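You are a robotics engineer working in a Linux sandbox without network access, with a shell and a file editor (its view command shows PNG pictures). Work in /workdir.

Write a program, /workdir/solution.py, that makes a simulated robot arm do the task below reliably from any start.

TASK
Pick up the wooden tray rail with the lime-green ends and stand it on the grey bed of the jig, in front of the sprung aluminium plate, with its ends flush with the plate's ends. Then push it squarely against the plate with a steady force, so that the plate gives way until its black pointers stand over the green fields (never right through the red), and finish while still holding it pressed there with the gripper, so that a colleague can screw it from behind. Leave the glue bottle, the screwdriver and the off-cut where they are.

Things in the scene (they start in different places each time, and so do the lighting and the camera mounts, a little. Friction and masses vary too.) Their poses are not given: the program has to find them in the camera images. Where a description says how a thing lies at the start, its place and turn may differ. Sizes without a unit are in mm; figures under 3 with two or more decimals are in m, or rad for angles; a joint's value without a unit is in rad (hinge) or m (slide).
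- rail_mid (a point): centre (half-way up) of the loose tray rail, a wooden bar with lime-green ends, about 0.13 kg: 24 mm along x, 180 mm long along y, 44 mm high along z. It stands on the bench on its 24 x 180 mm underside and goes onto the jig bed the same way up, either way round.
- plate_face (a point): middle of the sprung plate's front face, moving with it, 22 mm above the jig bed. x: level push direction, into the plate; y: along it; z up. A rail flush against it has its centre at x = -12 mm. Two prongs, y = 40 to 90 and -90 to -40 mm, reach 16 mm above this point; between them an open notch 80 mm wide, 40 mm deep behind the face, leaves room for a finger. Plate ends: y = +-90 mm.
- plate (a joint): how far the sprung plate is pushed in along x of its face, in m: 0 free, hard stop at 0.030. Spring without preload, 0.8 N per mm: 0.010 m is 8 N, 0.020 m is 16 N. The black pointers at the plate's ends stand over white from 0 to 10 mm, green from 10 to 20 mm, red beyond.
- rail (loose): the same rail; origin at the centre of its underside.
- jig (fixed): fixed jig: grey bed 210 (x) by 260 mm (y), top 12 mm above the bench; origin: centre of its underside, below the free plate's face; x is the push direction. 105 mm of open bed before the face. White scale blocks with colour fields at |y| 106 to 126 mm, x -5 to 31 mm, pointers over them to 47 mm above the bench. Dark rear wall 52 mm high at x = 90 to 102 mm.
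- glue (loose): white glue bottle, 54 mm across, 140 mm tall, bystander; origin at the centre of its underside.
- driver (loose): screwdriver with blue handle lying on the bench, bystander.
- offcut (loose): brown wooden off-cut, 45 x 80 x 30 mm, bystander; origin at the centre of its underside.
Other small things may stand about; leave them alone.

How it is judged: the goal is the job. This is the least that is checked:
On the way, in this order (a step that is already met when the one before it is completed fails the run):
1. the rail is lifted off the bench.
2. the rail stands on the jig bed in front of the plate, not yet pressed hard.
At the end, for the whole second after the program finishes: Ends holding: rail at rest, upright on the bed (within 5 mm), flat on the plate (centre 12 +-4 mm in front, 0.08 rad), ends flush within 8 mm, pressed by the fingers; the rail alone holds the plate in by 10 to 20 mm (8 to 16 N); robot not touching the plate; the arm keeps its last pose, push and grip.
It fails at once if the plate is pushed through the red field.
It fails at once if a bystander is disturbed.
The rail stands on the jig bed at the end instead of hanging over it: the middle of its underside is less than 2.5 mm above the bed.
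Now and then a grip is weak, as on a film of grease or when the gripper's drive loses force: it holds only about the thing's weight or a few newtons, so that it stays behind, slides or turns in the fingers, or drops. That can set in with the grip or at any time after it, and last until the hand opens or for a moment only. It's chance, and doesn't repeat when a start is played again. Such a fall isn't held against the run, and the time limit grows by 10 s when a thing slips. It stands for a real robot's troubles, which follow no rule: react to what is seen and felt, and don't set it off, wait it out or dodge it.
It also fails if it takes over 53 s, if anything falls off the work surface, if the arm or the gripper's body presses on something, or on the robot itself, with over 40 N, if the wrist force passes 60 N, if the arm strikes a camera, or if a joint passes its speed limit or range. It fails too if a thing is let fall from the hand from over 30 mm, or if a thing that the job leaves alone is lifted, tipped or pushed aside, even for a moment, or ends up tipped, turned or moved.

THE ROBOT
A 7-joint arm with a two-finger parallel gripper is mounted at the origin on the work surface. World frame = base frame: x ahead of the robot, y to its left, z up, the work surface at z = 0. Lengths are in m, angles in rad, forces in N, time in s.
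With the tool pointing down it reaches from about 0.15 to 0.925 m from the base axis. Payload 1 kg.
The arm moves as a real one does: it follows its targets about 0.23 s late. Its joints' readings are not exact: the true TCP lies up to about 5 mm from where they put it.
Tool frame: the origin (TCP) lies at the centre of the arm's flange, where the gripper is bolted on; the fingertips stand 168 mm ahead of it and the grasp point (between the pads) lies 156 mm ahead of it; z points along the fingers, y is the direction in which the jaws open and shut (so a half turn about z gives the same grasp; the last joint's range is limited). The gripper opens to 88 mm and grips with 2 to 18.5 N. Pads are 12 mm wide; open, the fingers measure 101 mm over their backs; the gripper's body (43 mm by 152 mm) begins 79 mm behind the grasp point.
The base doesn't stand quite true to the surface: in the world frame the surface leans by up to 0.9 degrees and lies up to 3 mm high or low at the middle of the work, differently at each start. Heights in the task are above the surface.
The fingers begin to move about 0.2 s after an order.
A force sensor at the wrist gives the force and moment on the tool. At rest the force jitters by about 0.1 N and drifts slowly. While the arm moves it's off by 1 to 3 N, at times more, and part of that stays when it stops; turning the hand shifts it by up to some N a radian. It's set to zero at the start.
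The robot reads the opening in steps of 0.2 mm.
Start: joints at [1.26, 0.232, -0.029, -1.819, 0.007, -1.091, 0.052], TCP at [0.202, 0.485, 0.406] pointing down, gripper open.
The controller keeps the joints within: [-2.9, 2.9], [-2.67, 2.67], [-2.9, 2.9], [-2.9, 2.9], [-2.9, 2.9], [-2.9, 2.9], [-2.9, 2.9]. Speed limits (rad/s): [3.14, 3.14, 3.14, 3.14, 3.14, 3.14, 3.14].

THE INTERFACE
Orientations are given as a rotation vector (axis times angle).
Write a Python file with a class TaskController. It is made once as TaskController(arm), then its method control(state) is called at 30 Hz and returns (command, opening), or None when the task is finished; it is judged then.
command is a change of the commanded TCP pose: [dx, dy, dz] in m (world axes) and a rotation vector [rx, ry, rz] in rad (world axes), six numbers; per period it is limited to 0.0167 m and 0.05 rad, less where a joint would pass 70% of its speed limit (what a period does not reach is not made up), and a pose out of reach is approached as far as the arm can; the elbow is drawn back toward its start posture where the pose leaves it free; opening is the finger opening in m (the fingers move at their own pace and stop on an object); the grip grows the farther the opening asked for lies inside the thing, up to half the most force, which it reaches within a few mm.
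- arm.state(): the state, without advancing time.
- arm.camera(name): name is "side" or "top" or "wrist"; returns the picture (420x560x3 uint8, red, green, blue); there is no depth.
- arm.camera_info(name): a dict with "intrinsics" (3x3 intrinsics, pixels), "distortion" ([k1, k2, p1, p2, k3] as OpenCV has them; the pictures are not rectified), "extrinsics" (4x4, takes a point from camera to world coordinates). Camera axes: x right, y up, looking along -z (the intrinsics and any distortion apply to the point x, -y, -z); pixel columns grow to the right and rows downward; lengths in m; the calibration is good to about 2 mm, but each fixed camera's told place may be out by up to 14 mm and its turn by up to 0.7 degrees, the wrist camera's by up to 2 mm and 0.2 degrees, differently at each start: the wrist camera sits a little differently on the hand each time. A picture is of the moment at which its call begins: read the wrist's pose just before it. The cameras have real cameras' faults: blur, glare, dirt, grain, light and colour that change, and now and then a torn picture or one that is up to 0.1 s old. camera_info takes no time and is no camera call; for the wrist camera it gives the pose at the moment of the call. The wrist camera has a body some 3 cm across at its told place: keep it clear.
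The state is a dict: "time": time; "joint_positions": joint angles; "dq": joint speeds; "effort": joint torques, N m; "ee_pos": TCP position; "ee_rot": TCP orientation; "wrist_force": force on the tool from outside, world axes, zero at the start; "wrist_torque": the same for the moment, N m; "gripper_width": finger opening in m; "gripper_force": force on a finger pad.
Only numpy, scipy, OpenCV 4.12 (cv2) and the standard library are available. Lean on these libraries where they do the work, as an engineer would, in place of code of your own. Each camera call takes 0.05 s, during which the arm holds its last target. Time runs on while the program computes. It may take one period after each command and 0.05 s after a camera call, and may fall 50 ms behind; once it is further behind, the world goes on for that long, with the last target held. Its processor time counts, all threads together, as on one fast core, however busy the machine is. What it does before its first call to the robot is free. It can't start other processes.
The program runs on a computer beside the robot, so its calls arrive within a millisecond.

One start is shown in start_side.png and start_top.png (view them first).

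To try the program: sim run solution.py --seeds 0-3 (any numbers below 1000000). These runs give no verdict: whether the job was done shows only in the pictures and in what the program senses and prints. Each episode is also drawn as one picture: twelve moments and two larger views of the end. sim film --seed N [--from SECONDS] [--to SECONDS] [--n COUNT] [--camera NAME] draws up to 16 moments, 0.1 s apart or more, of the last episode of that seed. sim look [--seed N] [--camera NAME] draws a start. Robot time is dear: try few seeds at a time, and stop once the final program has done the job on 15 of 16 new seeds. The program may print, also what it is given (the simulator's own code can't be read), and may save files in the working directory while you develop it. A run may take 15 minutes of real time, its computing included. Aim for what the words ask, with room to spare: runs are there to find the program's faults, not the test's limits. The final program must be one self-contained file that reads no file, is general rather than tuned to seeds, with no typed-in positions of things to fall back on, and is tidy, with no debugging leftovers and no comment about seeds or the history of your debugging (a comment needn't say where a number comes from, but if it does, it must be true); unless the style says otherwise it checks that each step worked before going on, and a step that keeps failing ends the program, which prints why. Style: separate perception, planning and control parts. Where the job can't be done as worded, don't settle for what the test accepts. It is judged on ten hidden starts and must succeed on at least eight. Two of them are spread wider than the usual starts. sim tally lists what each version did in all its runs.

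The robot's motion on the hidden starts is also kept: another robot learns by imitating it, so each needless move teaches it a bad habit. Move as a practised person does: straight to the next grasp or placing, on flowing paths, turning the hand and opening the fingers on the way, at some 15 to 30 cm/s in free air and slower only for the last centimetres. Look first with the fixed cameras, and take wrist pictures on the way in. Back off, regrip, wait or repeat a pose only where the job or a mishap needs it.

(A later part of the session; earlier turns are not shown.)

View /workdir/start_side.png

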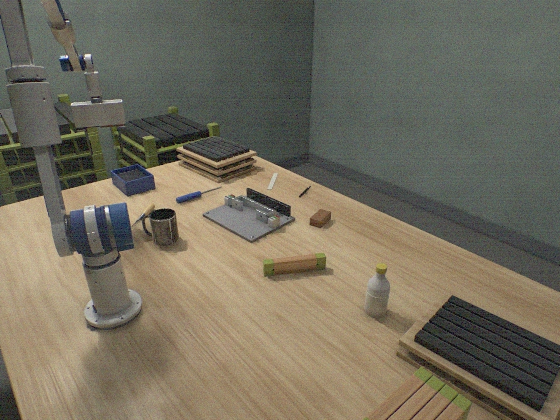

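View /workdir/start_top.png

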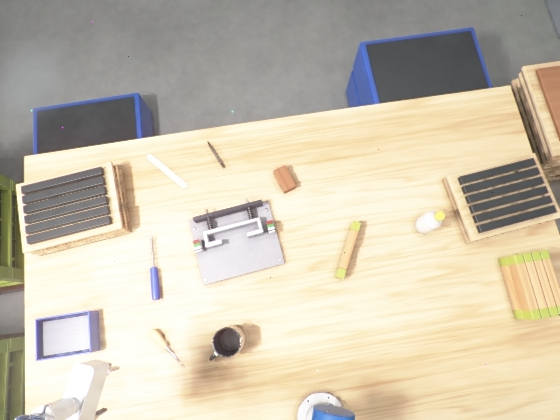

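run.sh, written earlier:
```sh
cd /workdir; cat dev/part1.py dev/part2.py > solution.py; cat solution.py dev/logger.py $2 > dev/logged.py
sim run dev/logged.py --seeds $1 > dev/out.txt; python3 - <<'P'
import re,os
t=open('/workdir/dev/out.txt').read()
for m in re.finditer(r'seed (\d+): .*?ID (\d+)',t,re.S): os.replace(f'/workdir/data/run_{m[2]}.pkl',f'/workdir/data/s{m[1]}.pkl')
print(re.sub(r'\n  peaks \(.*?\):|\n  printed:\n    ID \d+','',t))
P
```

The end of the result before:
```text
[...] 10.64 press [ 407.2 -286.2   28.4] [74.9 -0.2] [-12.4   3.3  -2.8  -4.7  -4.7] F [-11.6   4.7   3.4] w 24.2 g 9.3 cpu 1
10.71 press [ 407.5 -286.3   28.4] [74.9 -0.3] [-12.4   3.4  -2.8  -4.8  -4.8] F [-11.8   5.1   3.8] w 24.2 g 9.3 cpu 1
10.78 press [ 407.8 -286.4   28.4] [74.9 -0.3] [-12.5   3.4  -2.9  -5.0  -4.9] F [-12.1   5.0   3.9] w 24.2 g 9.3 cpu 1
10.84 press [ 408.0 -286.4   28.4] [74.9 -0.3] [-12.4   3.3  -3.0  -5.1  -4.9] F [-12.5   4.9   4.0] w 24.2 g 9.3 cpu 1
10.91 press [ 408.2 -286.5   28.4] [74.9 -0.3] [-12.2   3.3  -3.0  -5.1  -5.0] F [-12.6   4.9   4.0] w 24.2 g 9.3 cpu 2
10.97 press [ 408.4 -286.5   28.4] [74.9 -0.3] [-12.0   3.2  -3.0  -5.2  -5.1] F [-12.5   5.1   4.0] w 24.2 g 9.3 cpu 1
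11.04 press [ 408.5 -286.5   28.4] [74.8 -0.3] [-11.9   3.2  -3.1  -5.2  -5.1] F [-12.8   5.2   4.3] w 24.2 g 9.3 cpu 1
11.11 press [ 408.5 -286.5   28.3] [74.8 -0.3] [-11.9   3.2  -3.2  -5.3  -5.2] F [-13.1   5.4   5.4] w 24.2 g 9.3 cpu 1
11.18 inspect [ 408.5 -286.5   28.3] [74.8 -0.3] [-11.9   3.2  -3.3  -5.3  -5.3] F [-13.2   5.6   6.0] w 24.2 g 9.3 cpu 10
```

```bash
cd /workdir; PYTHONPATH=dev python3 - <<'E'
from ed import *
s=open('dev/part2.py').read()
s=rep(s,'0.28, 0.20, 0.016, 0.035','0.28, 0.20, 0.014, 0.035')
s=rep(s,'TOUCH_MARGIN = 0.007','TOUCH_MARGIN = 0.005')
s=rep(s,'TURN_SPEED = 1.0','TURN_SPEED, WRIST_SPEED = 1.0, 1.2')
s=rep(s,"np.linalg.norm(change[3:]) / TURN_SPEED, 0.1)","np.linalg.norm(change[3:]) / TURN_SPEED,\n                     abs(wrist_turn(self.goal, self.goal + change)) / WRIST_SPEED, 0.1)")
s=rep(s,'''class Path:''','''def wrist_turn(start, end):
    """About how far the last joint turns between two places."""
    return wrap(np.arctan2(end[1], end[0]) - np.arctan2(start[1], start[0])) - (end[3] - start[3])


class Path:''')
s=between(s,'        swing = np.arctan2','    return min(product','''        yaws = grasp_place(pose, place[3])[3] + np.pi * np.arange(-1, 2)
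        return [yaw for yaw in yaws if abs(wrist_joint + wrist_turn(place, (*pose[:3, 3], yaw))) < WRIST_RANGE]

''')
s=rep(s,'MAX_STEP, MAX_TURN = 0.0160, 0.044      #','MAX_STEP, MAX_TURN, MAX_WRIST_STEP = 0.016, 0.048, 0.064    #')
s=rep(s,'''class TaskController:''','''class Follower:
    """Turns targets into commands, and keeps account of where the arm has been told to go."""

    DELAY, SMOOTHING = 0.148, 0.109     # the arm's response to its target

    def __init__(self, now, place):
        self.sent = self.expected = place
        self.times, self.targets = deque([now], maxlen=12), deque([place], maxlen=12)
        self.time = now

    def command(self, now, target):
        step = target - self.sent
        change = self.tool_change(step)
        step /= max(1, np.linalg.norm(change[:3]) / MAX_STEP, np.linalg.norm(change[3:]) / MAX_TURN,
                    abs(wrist_turn(self.sent, target)) / MAX_WRIST_STEP)
        change = self.tool_change(step)
        self.sent = self.sent + step
        self.times.append(now)
        self.targets.append(self.sent)
        return change

    def tool_change(self, step):
        old, new = tool_pose(self.sent), tool_pose(self.sent + step)
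        return np.r_[new[:3, 3] - old[:3, 3], Rotation.from_matrix(new[:3, :3] @ old[:3, :3].T).as_rotvec()]

    def predict(self, now):
        then = (now + self.time) / 2 - self.DELAY
        delayed = np.array([np.interp(then, self.times, axis) for axis in np.transpose(self.targets)])
        self.expected = delayed + (self.expected - delayed) * np.exp((self.time - now) / self.SMOOTHING)
        self.time = now

    def reconcile(self, place, speed):
        """In free air, a lasting gap to the expected place is motion that the arm has dropped."""
        gap = place - self.expected
        noise = (0.0007 + 0.012 * speed) * np.array([1, 1, 1, 4, 4])
        lost = 0.25 * (gap - np.clip(gap, -noise, noise))
        self.sent, self.expected = self.sent + lost, self.expected + lost
        self.targets = deque((target + lost for target in self.targets), maxlen=self.targets.maxlen)


class TaskController:''')
s=rep(s,'''        self.sent = np.zeros(5)
''','''        self.place = np.zeros(5)
''')
s=rep(s,'''        self.home = self.sent = self.place
        self.path = Path(self.sent)
''','''        self.home = self.place
        self.path = Path(self.place)
        self.follower = Follower(self.now, self.place)
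''')
s=rep(s,'''        self.sag = np.zeros(5)          # measured place minus target, at rest
''','')
s=between(s,'    def control(self','    # ---- sensing','''    def control(self, state):
        self.sense(state)
        self.follower.predict(self.now)
        try:
            next(self.steps)
        except StopIteration:
            return None
        now = self.arm.state()["time"]
        return self.follower.command(now, self.path.at(now + PERIOD)), self.opening

''')
s=rep(s,'self.sent[3] + wrap(yaw_of(self.tool) + np.pi - self.sent[3])','self.place[3] + wrap(yaw_of(self.tool) + np.pi - self.place[3])')
s=rep(s,'self.path.hold(self.sent + UP * (self.place - self.sag - self.sent))','self.path.hold(at_height(self.follower.sent, self.place[2]))')
s=rep(s,'        self.sag = self.place - self.sent\n','')
s=rep(s,'        top -= self.sag[2]\n','')
s=rep(s,'close_by(self.sent + self.sag, source','close_by(self.follower.sent, source')
s=rep(s,'source - self.sag + UP * (self.place - source)','at_height(source, self.place[2])')
s=rep(s,'stand - self.sag + UP * (self.place - stand)','at_height(stand, self.place[2])')
s=rep(s,'goal + UP * (top - goal[2])','at_height(goal, top)')
s=s.replace(' - self.sag','')
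s=rep(s,'def close_by','''def at_height(place, height):
    return place + UP * (height - place[2])


def close_by''')
s=rep(s,'''self.now < down + 0.05:
''','''self.now < down + 0.05:
            self.follower.reconcile(self.place, self.rates()[0])
''')
s=rep(s,'''self.now < down - 0.1:
''','''self.now < down - 0.1:
            self.follower.reconcile(self.place, self.rates()[0])
''')
s=between(s,'    def go(self','    def touch_down','''    def go(self, goal, speed=TRAVEL_SPEED, settle=ARM_LAG):
        """Move through free air; with a negative `settle` the next move blends into this one."""
        end = self.path.move(self.now, goal - self.path.goal, speed) + settle
        while self.now < end:
            self.follower.reconcile(self.place, self.rates()[0])
            yield

''')
s=rep(s,"yield from self.go(at_height(stand, self.place[2]), speed=0.06)","back = at_height(stand, self.place[2]) - self.path.goal\n                yield from self.wait_until(self.path.move(self.now, back, speed=0.06) + ARM_LAG)")
s=rep(s,"        return self.place[2] > lowest\n","        felt = self.place[2] > lowest\n        yield\n        return felt\n")
s=rep(s,"self.place[2] - 0.002, self.now + 8","self.place[2] - 0.003, self.now + 8")
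s=rep(s,"            if by_travel > 0:\n","            if by_travel > 0 and force[2] > SEAT_FORCE - 1:\n")
open('dev/part2.py','w').write(s)
s=open('dev/logger.py').read()
s=rep(s,'s.sent.copy()','s.follower.sent.copy()');s=rep(s,',sag=s.sag','');s=rep(s,'im=im,',"im=cv2.imencode('.jpg',im,[1,97,cv2.IMWRITE_JPEG_SAMPLING_FACTOR,cv2.IMWRITE_JPEG_SAMPLING_FACTOR_444])[1],")
open('dev/logger.py','w').write(s)
s=open('dev/an.py').read();s=rep(s,"cv2.undistort(p['im'],","cv2.undistort(p['im'] if p['im'].ndim==3 else cv2.imdecode(p['im'],1),");open('dev/an.py','w').write(s)
s=open('dev/ends.py').read();s=rep(s,"'sag',l['sag']*1e3,","");open('dev/ends.py','w').write(s)
E
cat > dev/drop.py <<'E'

_L=TaskController
class TaskController(_L):
    t0=None
    def control(s,st):
        r=super().control(st)
        if r and s.t0 is None and s.ph=='transfer':
            d=0.3+2.0*(int(s.id)%97)/97; s.t0=st['time']+d; print('inject drop %.2f s into transfer'%d)
        if r and s.t0 and s.t0<st['time']<s.t0+.2: r=(r[0],0.027)
        return r
E
bash dev/run.sh 3-6 dev/drop.py
```

```text
seed 3: ran (32.06 s, 0.07 s of it while the program computed) {'wrist_N': 2.22, 'joint_speed': 0.47}
    inject drop 2.11 s into transfer
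    7.6 s: the rail has left the fingers
    14.4 s: the rail is nowhere to be seen
    18.5 s: the rail is nowhere to be seen
    22.5 s: the rail is nowhere to be seen
    26.6 s: the rail is nowhere to be seen
    30.7 s: the rail is nowhere to be seen
    Giving up after 6 attempts: the rail is nowhere to be seen
seed 4: ran (14.53 s, 0.1 s of it while the program computed) {'wrist_N': 13.62, 'joint_speed': 0.29}
    inject drop 1.15 s into transfer
    4.5 s: the rail has left the fingers
    Holding: plate in by 13.1 mm, ends off by -0.7 mm.
seed 5: ran (23.65 s, 0.08 s of it while the program computed) {'wrist_N': 1.56, 'joint_speed': 0.21}
    inject drop 1.66 s into transfer
    6.7 s: the rail has left the fingers
    9.9 s: the rail lies on its side
    13.0 s: the rail lies on its side
    16.1 s: the rail lies on its side
    19.2 s: the rail lies on its side
    22.3 s: the rail lies on its side
    Giving up after 6 attempts: the rail lies on its side
seed 6: ran (30.38 s, 0.07 s of it while the program computed) {'wrist_N': 36.39, 'joint_speed': 0.39}
    inject drop 0.61 s into transfer
    5.2 s: the rail has left the fingers
    11.5 s: the rail is nowhere to be seen
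    18.7 s: the fingers met something on the way down
    Holding: plate in by 12.8 mm, ends off by -0.5 mm.
seed 3 drawn, picture: /workdir/pics/film_21_3.png
seed 4 drawn, picture: /workdir/pics/film_21_4.png
seed 5 drawn, picture: /workdir/pics/film_21_5.png
seed 6 drawn, picture: /workdir/pics/film_21_6.png
4 run
```

```bash
cd /workdir; cat > dev/seek.py <<'E'
from an import *
o=[]
for s in sys.argv[1:]:
    L,P=load(s)
    for p in [p for p in P if 'seek' in p['phase'] and p['cam']=='wrist'][:4:2]+[p for p in P if p['cam']=='top'][-1:]:
        v,im,tool=view(p)
        if p['cam']=='wrist':
            r=find_fallen_rail(v);print(s,p['st']['time'],[(n[:1],round(float(f[2]),2),f[3]) for n,_,f in p['fits'][1::2]],r and (r[0] is RAIL,r[1][:3,3]*1e3,np.degrees(r[1][2,:2])))
            if r: draw(im,v,*r,(255,0,0))
        o.append(im)
tile(o,3,'m0.jpg',.8)
E
python3 dev/seek.py 3 5 6
```

View /workdir/m0.jpg

```text
3 9.3083 [('R', 0.31, 46), ('R', 0.23, 50), ('L', 0.26, 46), ('L', 0.12, 64), ('R', -0.0, 86), ('R', 0.0, 81), ('L', -0.01, 89), ('L', 0.01, 56)] None
3 10.6417 [('R', 0.2, 92), ('R', 0.25, 92), ('L', 0.07, 92), ('L', 0.08, 92), ('R', 0.2, 92), ('R', 0.2, 92), ('L', 0.07, 92), ('L', 0.08, 92)] None
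5 8.5167 [('R', 0.62, 62), ('R', 0.6, 61), ('L', 0.87, 61), ('L', 0.87, 61), ('R', 0.14, 52), ('R', 0.27, 40), ('L', 0.03, 78), ('L', 0.22, 40)] None
5 9.85 [('R', 0.49, 70), ('R', 0.51, 70), ('L', 0.78, 73), ('L', 0.78, 73), ('R', 0.06, 92), ('R', 0.11, 89), ('L', 0.05, 85), ('L', 0.11, 85)] (False, array([ 284.2,  210.5,   23.5]), array([ 0.0,  0.3]))
6 7.0 [('R', 0.11, 92), ('R', 0.13, 92), ('L', 0.03, 90), ('L', 0.05, 92), ('R', 0.12, 70), ('R', 0.15, 60), ('L', 0.11, 80), ('L', 0.11, 78)] None
6 8.3333 [('R', 0.36, 58), ('R', 0.32, 59), ('L', 0.48, 57), ('L', 0.49, 57), ('R', 0.17, 92), ('R', 0.15, 92), ('L', 0.07, 92), ('L', 0.1, 92)] None
```

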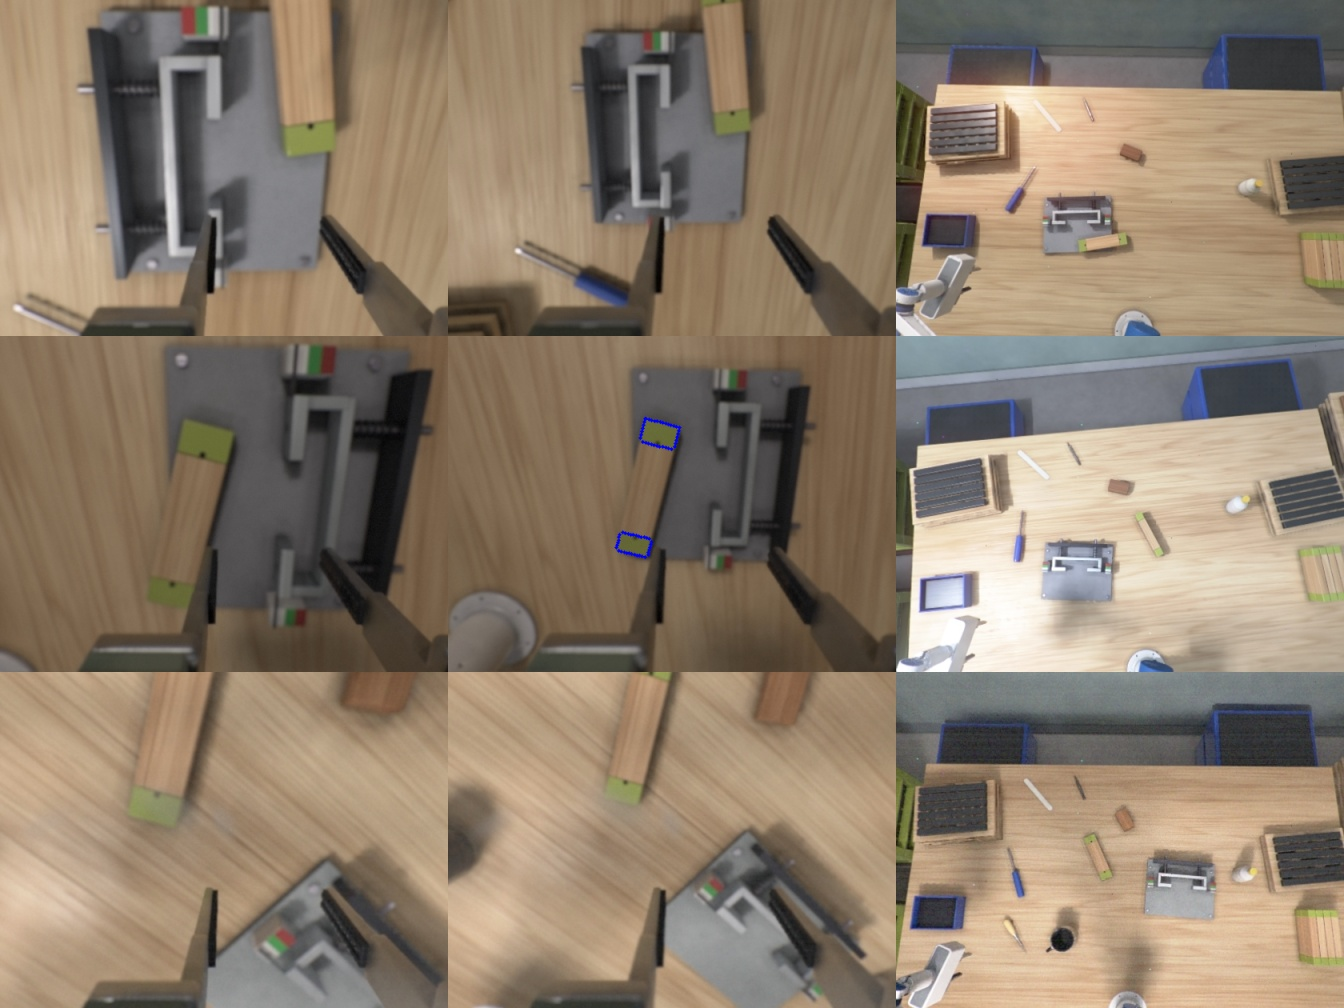

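```bash
cd /workdir; PYTHONPATH=dev python3 - <<'E'
from ed import *
s=open('dev/part1.py').read()
s=between(s,'def find_fallen_rail','def find_jig','''def find_fallen_rail(view):
    """Model (standing or lying) and pose of the rail in a picture that shows both its ends, or None."""
    options = []
    for guess in guess_rails(view, 5):
        for model, height in product((RAIL, LYING_RAIL), (0.02, 0.045, 0.07)):
            centre = view.on_plane(view.project([guess[:3, 3] + (0, 0, RAIL_HEIGHT / 4)]), height)[0]
            pose = level_pose(*centre[:2], height - model.boxes[0, 1, 2], yaw_of(guess))
            fit = refine(view, model, search(view, model, pose, 0.012, (-0.06, 0, 0.06)), FALLEN)
            if fit.score > LEAST_SCORE and fit.count > 55 and stands_alone(view, fit.pose):
                fit = refine(view, model, fit.pose, FALLEN)
                options.append((fit.score, model, fit.pose))
        if any(score > 0.5 for score, _, _ in options):
            break
    score, *found = max(options, key=lambda option: option[0], default=[0])
    return found if score > 0.35 else None


''')
s=rep(s,'lanes = 0.025 * np.array([0, -4, -3, -2, -1, 1, 2, 3, 4])','lanes = np.array([0, -100, -75, -50, -30, 30, 50, 75, 100]) / 1000')
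s=rep(s,'def stands_alone(view, rail):','def stands_alone(view, model, rail):')
s=rep(s,'[[(x, y, RAIL_HEIGHT / 2) for','[[(x, y, model.bounds[1, 2]) for')
s=rep(s,'hull = cv2.convexHull(view.project(apply(rail, corners(RAIL_BOX)))','hull = cv2.convexHull(view.project(apply(rail, corners(model.bounds)))')
s=rep(s,'fit.count > 55 and stands_alone(view, fit.pose)','fit.count > 55 and stands_alone(view, model, fit.pose)')
s=rep(s,'''        for fit in sorted((fit for fit in fits if stands_alone(view, fit.pose)), key''','''        fits = [fit for fit in fits if stands_alone(view, RAIL, fit.pose)]
        for fit in sorted(fits, key''')
s=rep(s,'stands_alone(other, second.pose)','stands_alone(other, RAIL, second.pose)')
s=rep(s,'model.boxes[0, 1, 2]','model.bounds[1, 2]')
s=rep(s,'        rows = []\n','        self.bounds = np.array([self.boxes[:, 0].min(axis=0), self.boxes[:, 1].max(axis=0)])\n        rows = []\n')
s=rep(s,'RAIL_BOX = box_mm((-12, 12), (-90, 90), (-22, 22))\n','').replace('RAIL_BOX','RAIL.bounds')
open('dev/part1.py','w').write(s)

s=open('dev/part2.py').read()
s=rep(s,"(x, y, z) of the grasp point, yaw, and pitch about the jaws' axis.","(x, y, z) of the grasp point and (yaw, pitch, roll) from pointing down.")
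s=rep(s,'UP = np.array([0, 0, 1.0, 0, 0])','UP = np.array([0, 0, 1.0, 0, 0, 0])')
s=rep(s,'APPROACH_OPENING = 0.054','WIDE_GAP, NARROW_GAP = 0.015, 0.008     # between each open pad and the rail: as found, after a mishap\nFULL_OPENING = 0.088')
s=rep(s,'WRIST_RANGE = 2.55\n','''WRIST_RANGE = 2.55
# Grip for tipping the rail on end, off-centre and leaning so that the camera stays clear of the jig.
TIPPING_GRIP = (-0.02, 0, 0.005, 0, -0.35, 0)
''')
s=between(s,'def tool_pose','def at_height','''def tool_pose(place):
    grasp = make_pose(place[:3], Rotation.from_euler("ZYX", place[3:]).as_rotvec())
    return grasp @ make_pose((0, 0, GRASP_REACH), (np.pi, 0, 0))


def place_of(tool, near_yaw):
    yaw, pitch, roll = Rotation.from_matrix(tool[:3, :3] * (1, -1, -1)).as_euler("ZYX")
    return np.r_[apply(tool, (0, 0, GRASP_REACH)), near_yaw + wrap(yaw - near_yaw), pitch, roll]


def grasp_place(rail, near_yaw, grip=(0, 0, 0, 0, 0, 0)):
    """Jaws square across the rail, by the half turn closest to `near_yaw`; `grip` is relative to its middle."""
    quarter = np.copysign(np.pi / 2, wrap(near_yaw - yaw_of(rail)))
    return place_of(rail @ level_pose(0, 0, 0, quarter) @ tool_pose(grip), near_yaw)


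def stand_place(jig, held, near_yaw):
    """Where the hand stands the rail, whose pose in the tool's frame is `held`, before the plate."""
    rail = tool_pose((0, 0, 0, near_yaw, 0, 0)) @ held
    turn = wrap(yaw_of(jig) - yaw_of(rail), np.pi)
    centre = apply(jig, (-RAIL_WIDTH / 2 - STAND_OFF, 0, BED_HEIGHT + RAIL_HEIGHT / 2))
    return np.r_[centre - apply(level_pose(0, 0, 0, turn), rail[:3, 3]), near_yaw + turn, 0, 0]


def righting_places(jig, side):
    """Hand places that right a lying rail whose top is to the hand's left (`side` 1) or right (-1).

    On the open bed: the rail on end, the same with the hand a quarter turn round it, the rail
    upright, and the usual grasp on it there.
    """
    def on_bed(height, turn, tip, grip=TIPPING_GRIP):
        rail = jig @ level_pose(-0.05, 0, BED_HEIGHT + height / 2, turn) @ make_pose((0, 0, 0), (0, tip, 0))
        return place_of(rail @ tool_pose(grip), yaw_of(jig) + turn)

    eighth = side * np.pi / 4
    return (on_bed(RAIL_LENGTH, -eighth, np.pi / 2), on_bed(RAIL_LENGTH, eighth, np.pi / 2),
            on_bed(RAIL_HEIGHT, 2 * eighth, 0), on_bed(RAIL_HEIGHT, 2 * eighth, 0, np.zeros(6)))


''')
s=rep(s,'[1, 1, 1, 4, 4]','[1, 1, 1, 4, 4, 4]');s=rep(s,'self.place = np.zeros(5)','self.place = np.zeros(6)')
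s=rep(s,'def reconcile(self, place, speed):','def reconcile(self, place, speed, turn_rate):');s=rep(s,'(0.0007 + 0.012 * speed)','(0.0007 + 0.012 * speed + 0.003 * turn_rate)');s=s.replace('reconcile(self.place, self.rates()[0])','reconcile(self.place, *self.rates())')
s=rep(s,'self.jig.pose[:3, 0], 0, 0]','self.jig.pose[:3, 0], 0, 0, 0]')
s=between(s,'        yaw = self.place[3] + wrap','        if not self.history','        self.place = place_of(self.tool, self.place[3])\n')
s=rep(s,'self.rail = self.jig = self.clutter = self.carry = self.jig_yaw = None','self.last_felt = None           # the hand\'s place when it last felt the rail\n        self.gap = WIDE_GAP\n        self.rail = self.jig = self.clutter = self.jig_yaw = None')
s=rep(s,'''        self.follower.predict(self.now)
''','''        self.follower.predict(self.now)
        if self.holding() and self.grip > 0.2:
            self.last_felt = self.place
''')
s=rep(s,'''    def touch_down(''','''    def open_to(self, opening):
        self.opening, self.held = opening, None
        deadline = self.now + 1
        while abs(self.width - opening) > 0.004 and self.now < deadline:
            yield

    def close_on(self, width):
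        """Grip a thing of this width; a weak grip is let go and taken again once."""
        for attempt in range(2):
            if attempt:
                yield from self.open_to(width + 2 * NARROW_GAP)
            self.opening = 0.0
            deadline, firm = self.now + 0.9, 0
            while self.now < deadline:
                yield
                firm = firm + 1 if self.grip > FIRM_GRIP and abs(self.width - width) < 0.004 else 0
                if firm == 2:
                    return
            if abs(self.width - width) > 0.004:
                break
        raise Slip(f"no firm grip: {1000 * self.width:.0f} mm, {self.grip:.1f} N")

    def carry_to(self, goal, settle=0.0):
        for _ in self.go(goal, VERTICAL_SPEED, settle):
            self.check_holding()
            if self.bumped():
                self.path.hold(self.place)
                raise Slip("the rail met something on its way")
            yield

    def touch_down(''')
s=between(s,'''    def close_on(self, width):
        self.opening''','    def grasp(self','')
s=rep(s,'''                if not self.holding():
                    yield from self.approach()
''','''                if self.rail.model is LYING_RAIL:
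                    yield from self.approach(2 * self.gap + RAIL_HEIGHT, TIPPING_GRIP)
                    yield from self.set_upright()
                if not self.holding():
                    yield from self.approach(2 * self.gap + RAIL_WIDTH)
''')
s=between(s,'    def approach(self','    def grasp(self','''    def approach(self, opening, grip=(0, 0, 0, 0, 0, 0)):
        """Sweep down onto the rail, correcting the aim with wrist pictures on the way."""
        yaw, self.jig_yaw = choose_yaws(self.place, self.wrist_joint, self.rail.pose, self.jig.pose)
        goal = grasp_place(self.rail.pose, yaw, grip)
        hover = self.path.goal[2] if self.rail.sure and close_by(self.place, goal, 0.015) else LOOK_HEIGHT
        speed = VERTICAL_SPEED * self.gap / WIDE_GAP
        self.opening = opening
        overhead = self.path.move(self.now, at_height(goal, hover) - self.path.goal)
        down = None
        while down is None or self.now < down + 0.05:
            self.follower.reconcile(self.place, *self.rates())
            if self.picture_due() and self.now > overhead - 0.8 and self.place[2] > self.rail.pose[2, 3] + 0.06:
                self.rail.update(self.wrist_view(), *self.rates())
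            goal = grasp_place(self.rail.pose, yaw, grip)
            if down is None:
                if self.rail.sure and self.now > overhead - 0.4:
                    down = self.path.move(self.now, UP * (goal[2] - hover), speed, ramp=0.6)
                elif self.now > overhead + 1.2:
                    raise Mishap("the wrist camera does not find the rail")
                else:
                    goal = at_height(goal, hover)
            elif self.bumped():
                self.path.hold(self.place + 0.003 * UP)
                raise Mishap("the fingers met something on the way down")
            self.path.steer(self.now, goal)
            yield

''')
s=between(s,'        last = self.rail.pose if self.held',None,'''        last = self.rail.pose
        if self.held is not None and self.holding():
            last = level_pose(*(self.tool @ self.held)[:3, 3], yaw_of(self.tool @ self.held))
        self.gap = NARROW_GAP
        yield from self.open_to(min(max(self.width, RAIL_WIDTH) + 2 * self.gap, FULL_OPENING))
        if not (isinstance(trouble, Slip) and (yield from self.look_between_fingers(last))):
            yield from self.seek(grasp_place(last, self.place[3]) if self.last_felt is None else self.last_felt)

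    def look_between_fingers(self, guess):
        """Whether the rail is seen to stand right under the open hand; if so it is tracked there."""
        if not close_by(self.place, grasp_place(guess, self.place[3]), 0.03):
            return False
        track = Track(RAIL, guess)
        for _ in range(4):
            track.update(self.wrist_view(), *self.rates(), least_score=0.5)
            yield
            if track.sure:
                if abs(track.pose[2, 3] - guess[2, 3]) > 0.015:
                    return False
                self.rail = track
                return close_by(self.place, grasp_place(track.pose, self.place[3]), 0.015)
        return False

    def seek(self, place):
        """Look for the rail over `place`, then from higher up, then where the top camera shows it."""
        for stage, height in enumerate(LOOK_HEIGHT + np.array([0.04, 0.16, 0.04])):
            if stage == 2:
                yield from self.go(self.home)
                found = find_fallen_rail(self.fixed_cameras[0].look())
                yield
                if not found:
                    break
                place = grasp_place(found[1], choose_yaws(self.place, self.wrist_joint, found[1], self.jig.pose)[0])
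            if self.path.goal[2] < LOOK_HEIGHT:
                yield from self.go(at_height(self.path.goal, height), settle=-0.4)
            yield from self.go(np.r_[place[:2], height, place[3], 0, 0])
            found = find_fallen_rail(self.wrist_view())
            yield
            if found:
                self.rail = Track(*found)
                for _ in range(2):
                    self.rail.update(self.wrist_view(), *self.rates())
                    yield
                return
        raise Mishap("the rail is nowhere to be seen")

    def set_upright(self):
        """Right a toppled rail by way of standing it on end. Its top lies the way that it fell."""
        fall = self.rail.pose[:2, 3] - (self.place if self.last_felt is None else self.last_felt)[:2]
        side = np.copysign(1, fall @ (-np.sin(self.place[3]), np.cos(self.place[3])))
        on_end, turned, upright, regrasp = righting_places(self.jig.pose, side)
        yield from self.close_on(RAIL_HEIGHT)
        yield from self.carry_to(at_height(self.path.goal, on_end[2] + 0.06), settle=-0.5)
        yield from self.carry_to(on_end + 0.06 * UP, settle=-0.3)
        yield from self.put_down(on_end, FULL_OPENING)
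        error = self.place[2] - on_end[2]
        yield from self.go(turned + error * UP, settle=0.1)
        yield from self.close_on(RAIL_WIDTH)
        yield from self.carry_to(self.path.goal + 0.015 * UP, settle=-0.2)
        yield from self.carry_to(at_height(upright, LOW_CARRY + RAIL_HEIGHT / 2), settle=-0.3)
        yield from self.put_down(upright + error * UP, RAIL_WIDTH + 2 * WIDE_GAP)
        yield from self.go(regrasp + (self.place[2] - upright[2] + 0.01) * UP)
        self.rail = Track(RAIL, level_pose(*self.place[:2], self.place[2] - 0.01, self.place[3] + np.pi / 2))
        if not (yield from self.look_between_fingers(self.rail.pose)):
            raise Mishap("the rail does not stand where it was put")

    def put_down(self, place, opening):
        yield from self.carry_to(place + 0.012 * UP)
        if not (yield from self.touch_down(TOUCH_SPEED, place[2] - 0.015)):
            raise Slip("the bed is not felt under the rail")
        yield from self.open_to(opening)
''')
s=s.replace('grip=(0, 0, 0, 0, 0, 0)','grip=MIDDLE_GRIP').replace('0, np.zeros(6)))','0, MIDDLE_GRIP))')
s=rep(s,'# Grip for tipping','MIDDLE_GRIP = (0, 0, 0, 0, 0, 0)\n# Grip for tipping')
s=rep(s,'''                    yield from self.approach(2 * self.gap + RAIL_HEIGHT''','''                    yield from self.look_at_jig()
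                    yield from self.approach(2 * self.gap + RAIL_HEIGHT''')
s=rep(s,'''    def set_upright''','''    def look_at_jig(self):
        """Pin the jig down with the wrist camera, going no further toward it than that takes."""
        if self.jig.sure:
            return
        end = self.path.move(self.now, np.r_[self.jig.pose[:2, 3] - self.path.goal[:2], 0, 0, 0, 0])
        while not self.jig.sure:
            if self.now > end + 1:
                raise Mishap("the wrist camera does not find the jig")
            if self.picture_due():
                self.jig.update(self.wrist_view(), *self.rates())
            yield
        self.path.brake(self.now)

    def set_upright''')
open('dev/part2.py','w').write(s)
E
cat dev/part1.py dev/part2.py > solution.py; python3 dev/seek.py 3 5 6 | sed 's/\[(.*)\]//'; OPENBLAS_NUM_THREADS=1 python3 dev/t3.py | tr '|' '\n' | awk '{split($NF,a,"/"); if (a[1]-a[2]<0.65) print}'; bash dev/run.sh 3,5,6 dev/drop.py
```

```text
3 9.3083  None
3 10.6417  None
5 8.5167  (False, array([ 283.6,  210.1,   22.1]), array([ 0.3,  0.0]))
5 9.85  (False, array([ 284.4,  210.5,   24.3]), array([-0.1, -0.1]))
6 7.0  None
6 8.3333  (False, array([ 560.7,  115.8,   19.2]), array([-0.4, -6.2]))
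 31 [ 0.59 -0.27] 0.58/0.35 
 39 [ 0.62 -0.11] 0.82/0.36 
 
seed 3: ran (35.59 s, 0.11 s of it while the program computed) {'wrist_N': 16.65, 'joint_speed': 0.65}
    inject drop 2.11 s into transfer
    7.6 s: the rail has left the fingers
    Holding: plate in by 15.4 mm, ends off by -0.9 mm.
seed 5: ran (33.92 s, 0.12 s of it while the program computed) {'wrist_N': 19.65, 'joint_speed': 0.62}
    inject drop 1.66 s into transfer
    6.7 s: the rail has left the fingers
    Holding: plate in by 14.1 mm, ends off by 0.2 mm.
seed 6: ran (14.23 s, 0.12 s of it while the program computed) {'wrist_N': 13.13, 'joint_speed': 0.39}
    inject drop 0.61 s into transfer
    4.4 s: the rail slips as it is lifted
    Holding: plate in by 14.3 mm, ends off by 0.2 mm.
seed 3 drawn, picture: /workdir/pics/film_24_3.png
seed 5 drawn, picture: /workdir/pics/film_24_5.png
seed 6 drawn, picture: /workdir/pics/film_24_6.png
3 run
```

```bash
cd /workdir; a=$(sim film --seed 3 --from 10 --to 30 --n 16 --camera side | awk '{print $NF}' | tail -1); b=$(sim film --seed 3 --from 7.1 --to 7.8 --n 8 --camera wrist| awk '{print $NF}' | tail -1); c=$(sim film --seed 5 --from 6.2 --to 6.9 --n 8 --camera wrist| awk '{print $NF}' | tail -1); python3 -c "
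import cv2,numpy as np
cv2.imwrite('m0.jpg',cv2.imread('$a'));cv2.imwrite('m1.jpg',np.vstack([cv2.imread('$b'),cv2.imread('$c')]))"; python3 dev/an.py log 3 7 32 12 | cut -c1-175
```

View /workdir/m0.jpg

View /workdir/m1.jpg

```text
 7.26 transfer [ 399.9   87.6  108.0] [-65.7   0.0   0.1] [ 20.2 -64.7   1.0 176.3   0.5   1.1] F [-0.2 -0.5 -2.6] w 24.0 g 9.2 cpu 1
 7.76 over/open_to [ 362.1  201.2  108.7] [-84.4   0.1   0.2] [ 10.8 -20.1   3.5  64.1   2.4   3.4] F [-1.2 -0.9 -0.1] w 0.6 g 0.0 cpu 1
 8.16 over/seek/go [ 352.7  221.6  106.7] [-87.9   0.1   0.1] [ 1.4  0.2  1.2  3.2  2.1  2.5] F [-0.6 -1.0 -0.2] w 38.8 g 0.0 cpu 0
 8.56 over/seek/go [ 349.8  220.2  117.1] [-88.1  -0.2  -0.3] [ -1.4  -1.2 -47.5  -0.2  -3.2  -4.5] F [ 0.3 -0.9 -0.8] w 39.9 g 0.0 cpu 1
 8.96 over/seek/go [ 353.6  216.7  188.2] [-87.2   0.1   0.0] [-10.9  28.6 -16.8 -80.8   1.8   0.6] F [ 0.7 -0.6 -0.1] w 39.9 g 0.0 cpu 1
 9.36 over/seek/go [ 375.2  162.0  204.1] [-77.8   0.0  -0.0] [-10.8  27.9  -0.9 -75.7   0.3  -0.3] F [-1.1 -0.8  0.7] w 39.9 g 0.0 cpu 1
 9.76 recover/seek [ 385.8  134.1  204.8] [-73.6   0.0  -0.0] [-0.5  0.9 -0.2 -5.2  0.0 -0.1] F [-0.3 -0.7  0.2] w 39.9 g 0.0 cpu 69
10.41 approach [ 379.4  132.4  201.3] [-73.9  -1.8  -0.1] [ 35.9  -3.2  16.7  28.4 147.6  -1.7] F [-0.6 -1.0 -0.7] w 58.9 g 0.0 cpu 1
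10.96 approach [ 313.1  137.4  164.6] [-77.0 -17.3  -0.3] [10.9 -0.7 22.9 10.5 49.2 -5.4] F [-1.0 -0.7  0.1] w 60.1 g 0.0 cpu 1
11.51 approach [ 304.4  137.9  112.3] [-77.3 -19.8  -0.1] [ 2.2 -0.1 29.1  6.1  6.6 -2.8] F [-0.4 -0.3 -0.1] w 60.1 g 0.0 cpu 1
12.01 approach [ 304.0  138.7   58.8] [-77.3 -19.7  -0.1] [ 1.8  0.6 25.2  6.9  6.8 -2.3] F [ 0.1 -0.8 -0.8] w 60.1 g 0.0 cpu 1
12.41 approach [ 303.8  137.8   29.5] [-77.4 -19.8  -0.2] [ 1.6 -0.3  4.7  5.6  5.9 -3.2] F [-0.1 -0.9  0.1] w 60.1 g 0.0 cpu 2
12.81 ght/carry_to [ 303.5  137.5   26.2] [-77.5 -19.8  -0.1] [ 1.3 -0.6  1.3  4.3  5.4 -2.3] F [-0.3  0.2  2.9] w 44.0 g 9.2 cpu 1
13.21 ght/carry_to [ 302.0  136.5   31.3] [-77.4 -20.1  -0.4] [ -0.3  -1.5 -30.4   4.9   0.7  -7.1] F [-1.0 -0.4 -2.3] w 44.0 g 9.2 cpu 2
13.61 ght/carry_to [ 303.5  136.9   92.0] [-77.6 -20.1  -0.1] [  1.3  -1.1 -49.2   0.2   0.5  -2.0] F [-0.9 -1.4 -3.6] w 44.0 g 9.2 cpu 1
14.01 ght/carry_to [ 303.9  139.2  160.5] [-75.3 -18.3  -0.1] [  -0.7   -5.8  -15.3 -133.6  -94.3   -1.9] F [-1.3 -0.7 -1.1] w 44.0 g 9.2 cpu 1
14.41 ght/carry_to [ 304.5  149.2  174.9] [-60.2  -7.5  -0.8] [  -4.6   -8.5   -0.8 -195.0 -140.1  -14.4] F [-0.1 -0.9 -1.7] w 44.0 g 9.2 cpu 1
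14.81 ght/carry_to [ 309.1  161.2  176.6] [-42.0   5.7  -0.7] [  -4.5   -9.2    0.9 -201.2 -144.9  -12.9] F [ 0.0 -0.9 -1.6] w 44.0 g 9.2 cpu 1
15.21 ght/carry_to [ 314.9  173.0  177.2] [-23.7  18.9  -0.6] [  -3.2  -10.1    1.4 -206.0 -149.3  -10.6] F [-1.0 -0.5 -1.8] w 44.0 g 9.2 cpu 1
15.61 ght/carry_to [ 319.8  186.4  177.4] [-5.1 32.3 -0.4] [  -2.8   -9.4    1.7 -206.0 -149.7   -7.1] F [ 0.4 -0.6 -2.7] w 44.0 g 9.2 cpu 1
16.01 ght/carry_to [ 324.8  198.3  177.5] [13.3 45.7 -0.3] [  -2.3  -10.2    1.8 -208.1 -149.1   -5.5] F [-0.2 -1.2 -2.4] w 44.0 g 9.2 cpu 2
16.41 ght/carry_to [ 329.7  210.5  177.5] [31.8 59.2 -0.3] [  -1.7  -10.2    1.8 -193.6 -137.2   -4.9] F [-1.4 -0.9 -2.2] w 44.0 g 9.2 cpu 1
16.81 own/carry_to [ 332.9  220.9  174.0] [ 45.4  68.8   0.1] [  0.6  -2.5  21.8 -27.4 -20.7   1.9] F [-0.3 -0.1 -2.7] w 44.0 g 9.2 cpu 1
17.21 own/carry_to [ 333.3  222.4  138.3] [ 47.4  70.2   0.5] [ 1.0 -1.0 10.5  8.6  3.7  8.9] F [ 0.4 -0.5 -2.4] w 44.0 g 9.2 cpu 1
17.61 n/touch_down [ 333.5  222.5  127.2] [ 47.3  70.1   0.3] [ 1.2 -0.9  5.1  5.9  2.8  5.3] F [-0.3 -0.2 -2.0] w 44.0 g 9.2 cpu 1
18.01 n/touch_down [ 333.4  222.5  121.4] [ 47.3  70.1   0.3] [ 1.1 -0.9  4.8  6.0  3.2  5.6] F [ 0.0 -0.5 -2.2] w 44.0 g 9.2 cpu 2
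18.41 down/open_to [ 333.3  222.4  116.6] [ 47.2  70.3   0.3] [ 1.0 -1.1 -0.0  5.1  5.4  4.8] F [-0.5 -0.1  3.1] w 44.0 g 9.2 cpu 1
18.81 down/open_to [ 333.4  222.4  116.5] [ 47.3  70.2   0.4] [ 1.0 -1.0 -0.1  6.9  3.6  6.6] F [-0.1 -0.3 -0.6] w 73.4 g 0.0 cpu 1
19.21 t_upright/go [ 332.9  223.0  118.0] [ 46.8  70.1   0.4] [  0.6   0.0   1.3  96.6   2.6   6.8] F [ 0.3 -0.4 -0.6] w 88.1 g 0.0 cpu 1
19.61 t_upright/go [ 332.3  222.2  118.3] [ 33.5  69.9   0.2] [ -0.1   1.0   1.6 248.5   0.0   3.6] F [ 0.1 -0.0 -0.1] w 88.1 g 0.0 cpu 1
20.01 t_upright/go [ 333.1  220.3  117.4] [ 11.3  70.0   0.3] [   0.6    0.8    0.5  260.3    0.9    5.2] F [-0.4 -0.0 -0.5] w 88.1 g 0.0 cpu 2
20.41 t_upright/go [ 333.2  218.5  117.5] [-11.4  70.0   0.5] [   0.7    0.8    0.6  264.8    1.1    9.2] F [-0.5 -1.2 -0.8] w 88.1 g 0.0 cpu 2
20.81 t_upright/go [ 333.6  216.5  117.9] [-33.4  70.1   0.6] [   1.0    0.1    0.9  158.8    1.9   10.0] F [-0.3 -0.8 -0.7] w 88.1 g 0.0 cpu 1
21.21 ght/close_on [ 333.6  215.7  118.0] [-42.3  70.1   0.2] [ 1.1 -0.6  1.0 12.7  2.4  3.7] F [ 0.0 -0.6 -0.6] w 88.1 g 0.0 cpu 1
21.61 ght/close_on [ 333.3  215.9  118.1] [-42.8  70.1   0.2] [ 0.8 -0.4  1.1  4.0  3.0  2.9] F [-0.4 -0.7 -0.5] w 40.1 g 0.0 cpu 1
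22.01 ght/carry_to [ 333.3  215.7  118.3] [-42.9  70.1   0.1] [ 0.7 -0.6 -6.2  2.5  2.0  1.9] F [-0.1 -0.4 -2.5] w 24.2 g 9.1 cpu 1
22.41 ght/carry_to [ 333.3  215.9  130.3] [-42.9  70.0   0.2] [ 0.9 -1.2 -0.9 27.9 50.0  3.4] F [-0.7 -0.4 -1.9] w 24.2 g 9.1 cpu 1
22.81 ght/carry_to [ 332.4  218.8  129.6] [-47.8  60.8  -0.3] [  0.9  -3.1   3.5 103.0 212.8  -5.1] F [-0.3 -1.0 -2.3] w 24.2 g 9.1 cpu 2
23.21 ght/carry_to [ 330.3  224.0  123.7] [-57.8  41.0  -0.8] [ -0.2  -3.2   3.3 108.0 225.3 -14.3] F [-0.0 -0.8 -1.4] w 24.2 g 9.1 cpu 0
23.61 ght/carry_to [ 327.7  227.0  117.0] [-68.0  20.3  -1.2] [ -1.9  -5.5   2.3 108.5 220.8 -21.7] F [-0.1 -0.8 -1.8] w 24.2 g 9.1 cpu 1
24.01 ght/carry_to [ 325.2  231.8  111.9] [-77.9   0.2  -0.9] [ -3.4  -6.0   2.8 112.7 224.2 -16.5] F [ 0.1 -0.4 -1.9] w 24.0 g 9.2 cpu 1
24.41 own/carry_to [ 326.7  238.6  106.5] [-86.1 -16.4  -0.2] [-1.6 -1.1 14.6 34.0 63.4 -3.2] F [-0.6 -0.3 -1.5] w 24.0 g 9.2 cpu 1
24.81 own/carry_to [ 329.5  239.6   69.9] [-88.0 -19.8   0.4] [ 1.2 -0.2 23.0  1.5  4.9  7.5] F [-0.3 -0.7 -1.8] w 24.0 g 9.2 cpu 2
25.21 n/touch_down [ 329.3  239.3   46.7] [-88.0 -19.9   0.5] [ 1.1 -0.4  4.5  1.0  2.1  8.0] F [-0.5 -0.7 -1.5] w 24.0 g 9.2 cpu 1
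25.61 n/touch_down [ 329.2  239.3   40.5] [-88.0 -19.9   0.4] [ 1.0 -0.5  3.8  1.2  2.1  7.6] F [-0.4 -0.7 -1.6] w 24.0 g 9.2 cpu 1
26.01 down/open_to [ 329.6  239.8   36.3] [-88.0 -20.0   0.5] [ 1.4  0.1 -0.2  1.7  1.8  8.1] F [-3.6  1.5 13.5] w 24.0 g 9.3 cpu 1
26.41 t_upright/go [ 329.1  238.8   35.9] [-88.0 -20.0   0.4] [ 0.9 -0.9 -0.5  1.0 -0.3  7.0] F [-0.3 -0.7  0.0] w 52.3 g 0.0 cpu 2
26.81 t_upright/go [ 329.0  237.2   36.6] [-87.9 -17.1   0.2] [   0.3    9.5   -2.5    3.4 -159.8    2.9] F [ 0.4 -0.5  0.1] w 53.9 g 0.0 cpu 1
27.21 t_upright/go [ 328.6  221.8   40.2] [-88.0  -3.1  -0.1] [ -0.3   2.1  -0.8   0.3 -54.4  -1.6] F [-0.8 -0.8 -0.5] w 53.9 g 0.0 cpu 2
27.71 approach [ 329.6  219.9   41.1] [-87.9   0.0   0.3] [ 0.6  0.2  0.2  1.7  0.6  4.5] F [-0.5 -0.9 -0.2] w 53.9 g 0.0 cpu 1
28.11 approach [ 329.9  218.8   41.1] [-87.7   0.1   0.2] [-0.1  2.5  4.0 -2.5  1.9  3.8] F [-0.4 -1.0 -0.3] w 40.1 g 0.0 cpu 2
28.51 approach [ 330.9  216.2   32.3] [-87.5   0.1   0.2] [ 0.8 -0.0  6.0  0.4  1.6  3.0] F [-0.1  0.1 -0.1] w 39.9 g 0.0 cpu 1
28.91 asp/close_on [ 331.2  215.4   26.8] [-87.6   0.1   0.1] [ 1.1 -0.8  0.6 -1.1  1.3  2.5] F [-0.4 -0.6 -0.2] w 37.8 g 0.0 cpu 1
29.41 transfer [ 328.5  214.7   30.5] [-87.5  -0.1  -0.2] [ -1.6  -1.6 -45.0   0.7  -2.4  -3.5] F [-0.3 -0.9 -1.8] w 24.0 g 9.2 cpu 18
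29.96 transfer [ 334.9  217.2  101.3] [-87.5   0.1   0.1] [-15.8  -1.6  -4.1  12.6   2.0   2.6] F [-1.0 -1.1 -1.0] w 24.0 g 9.2 cpu 40
30.51 transfer [ 353.7  218.0   83.8] [-88.2   0.1   0.3] [ 2.0 -0.5 39.7 -2.1  2.0  5.0] F [-0.2 -0.9 -2.4] w 24.0 g 9.2 cpu 30
31.01 r/touch_down [ 352.5  218.1   39.0] [-88.2   0.1   0.1] [ 0.9 -0.3  5.4  0.8  1.0  2.5] F [-0.3 -0.5 -1.9] w 24.0 g 9.2 cpu 1
31.41 r/touch_down [ 352.3  218.4   32.0] [-88.2   0.1   0.2] [ 0.7 -0.1  4.0  0.6  1.5  2.8] F [-0.4 -0.5 -1.8] w 24.0 g 9.2 cpu 1
31.81 press [ 352.2  218.3   26.9] [-88.2   0.1   0.1] [ 0.4 -0.1 -0.2  0.8  1.2  2.1] F [-3.7 -1.5 14.0] w 24.0 g 9.2 cpu 19
```

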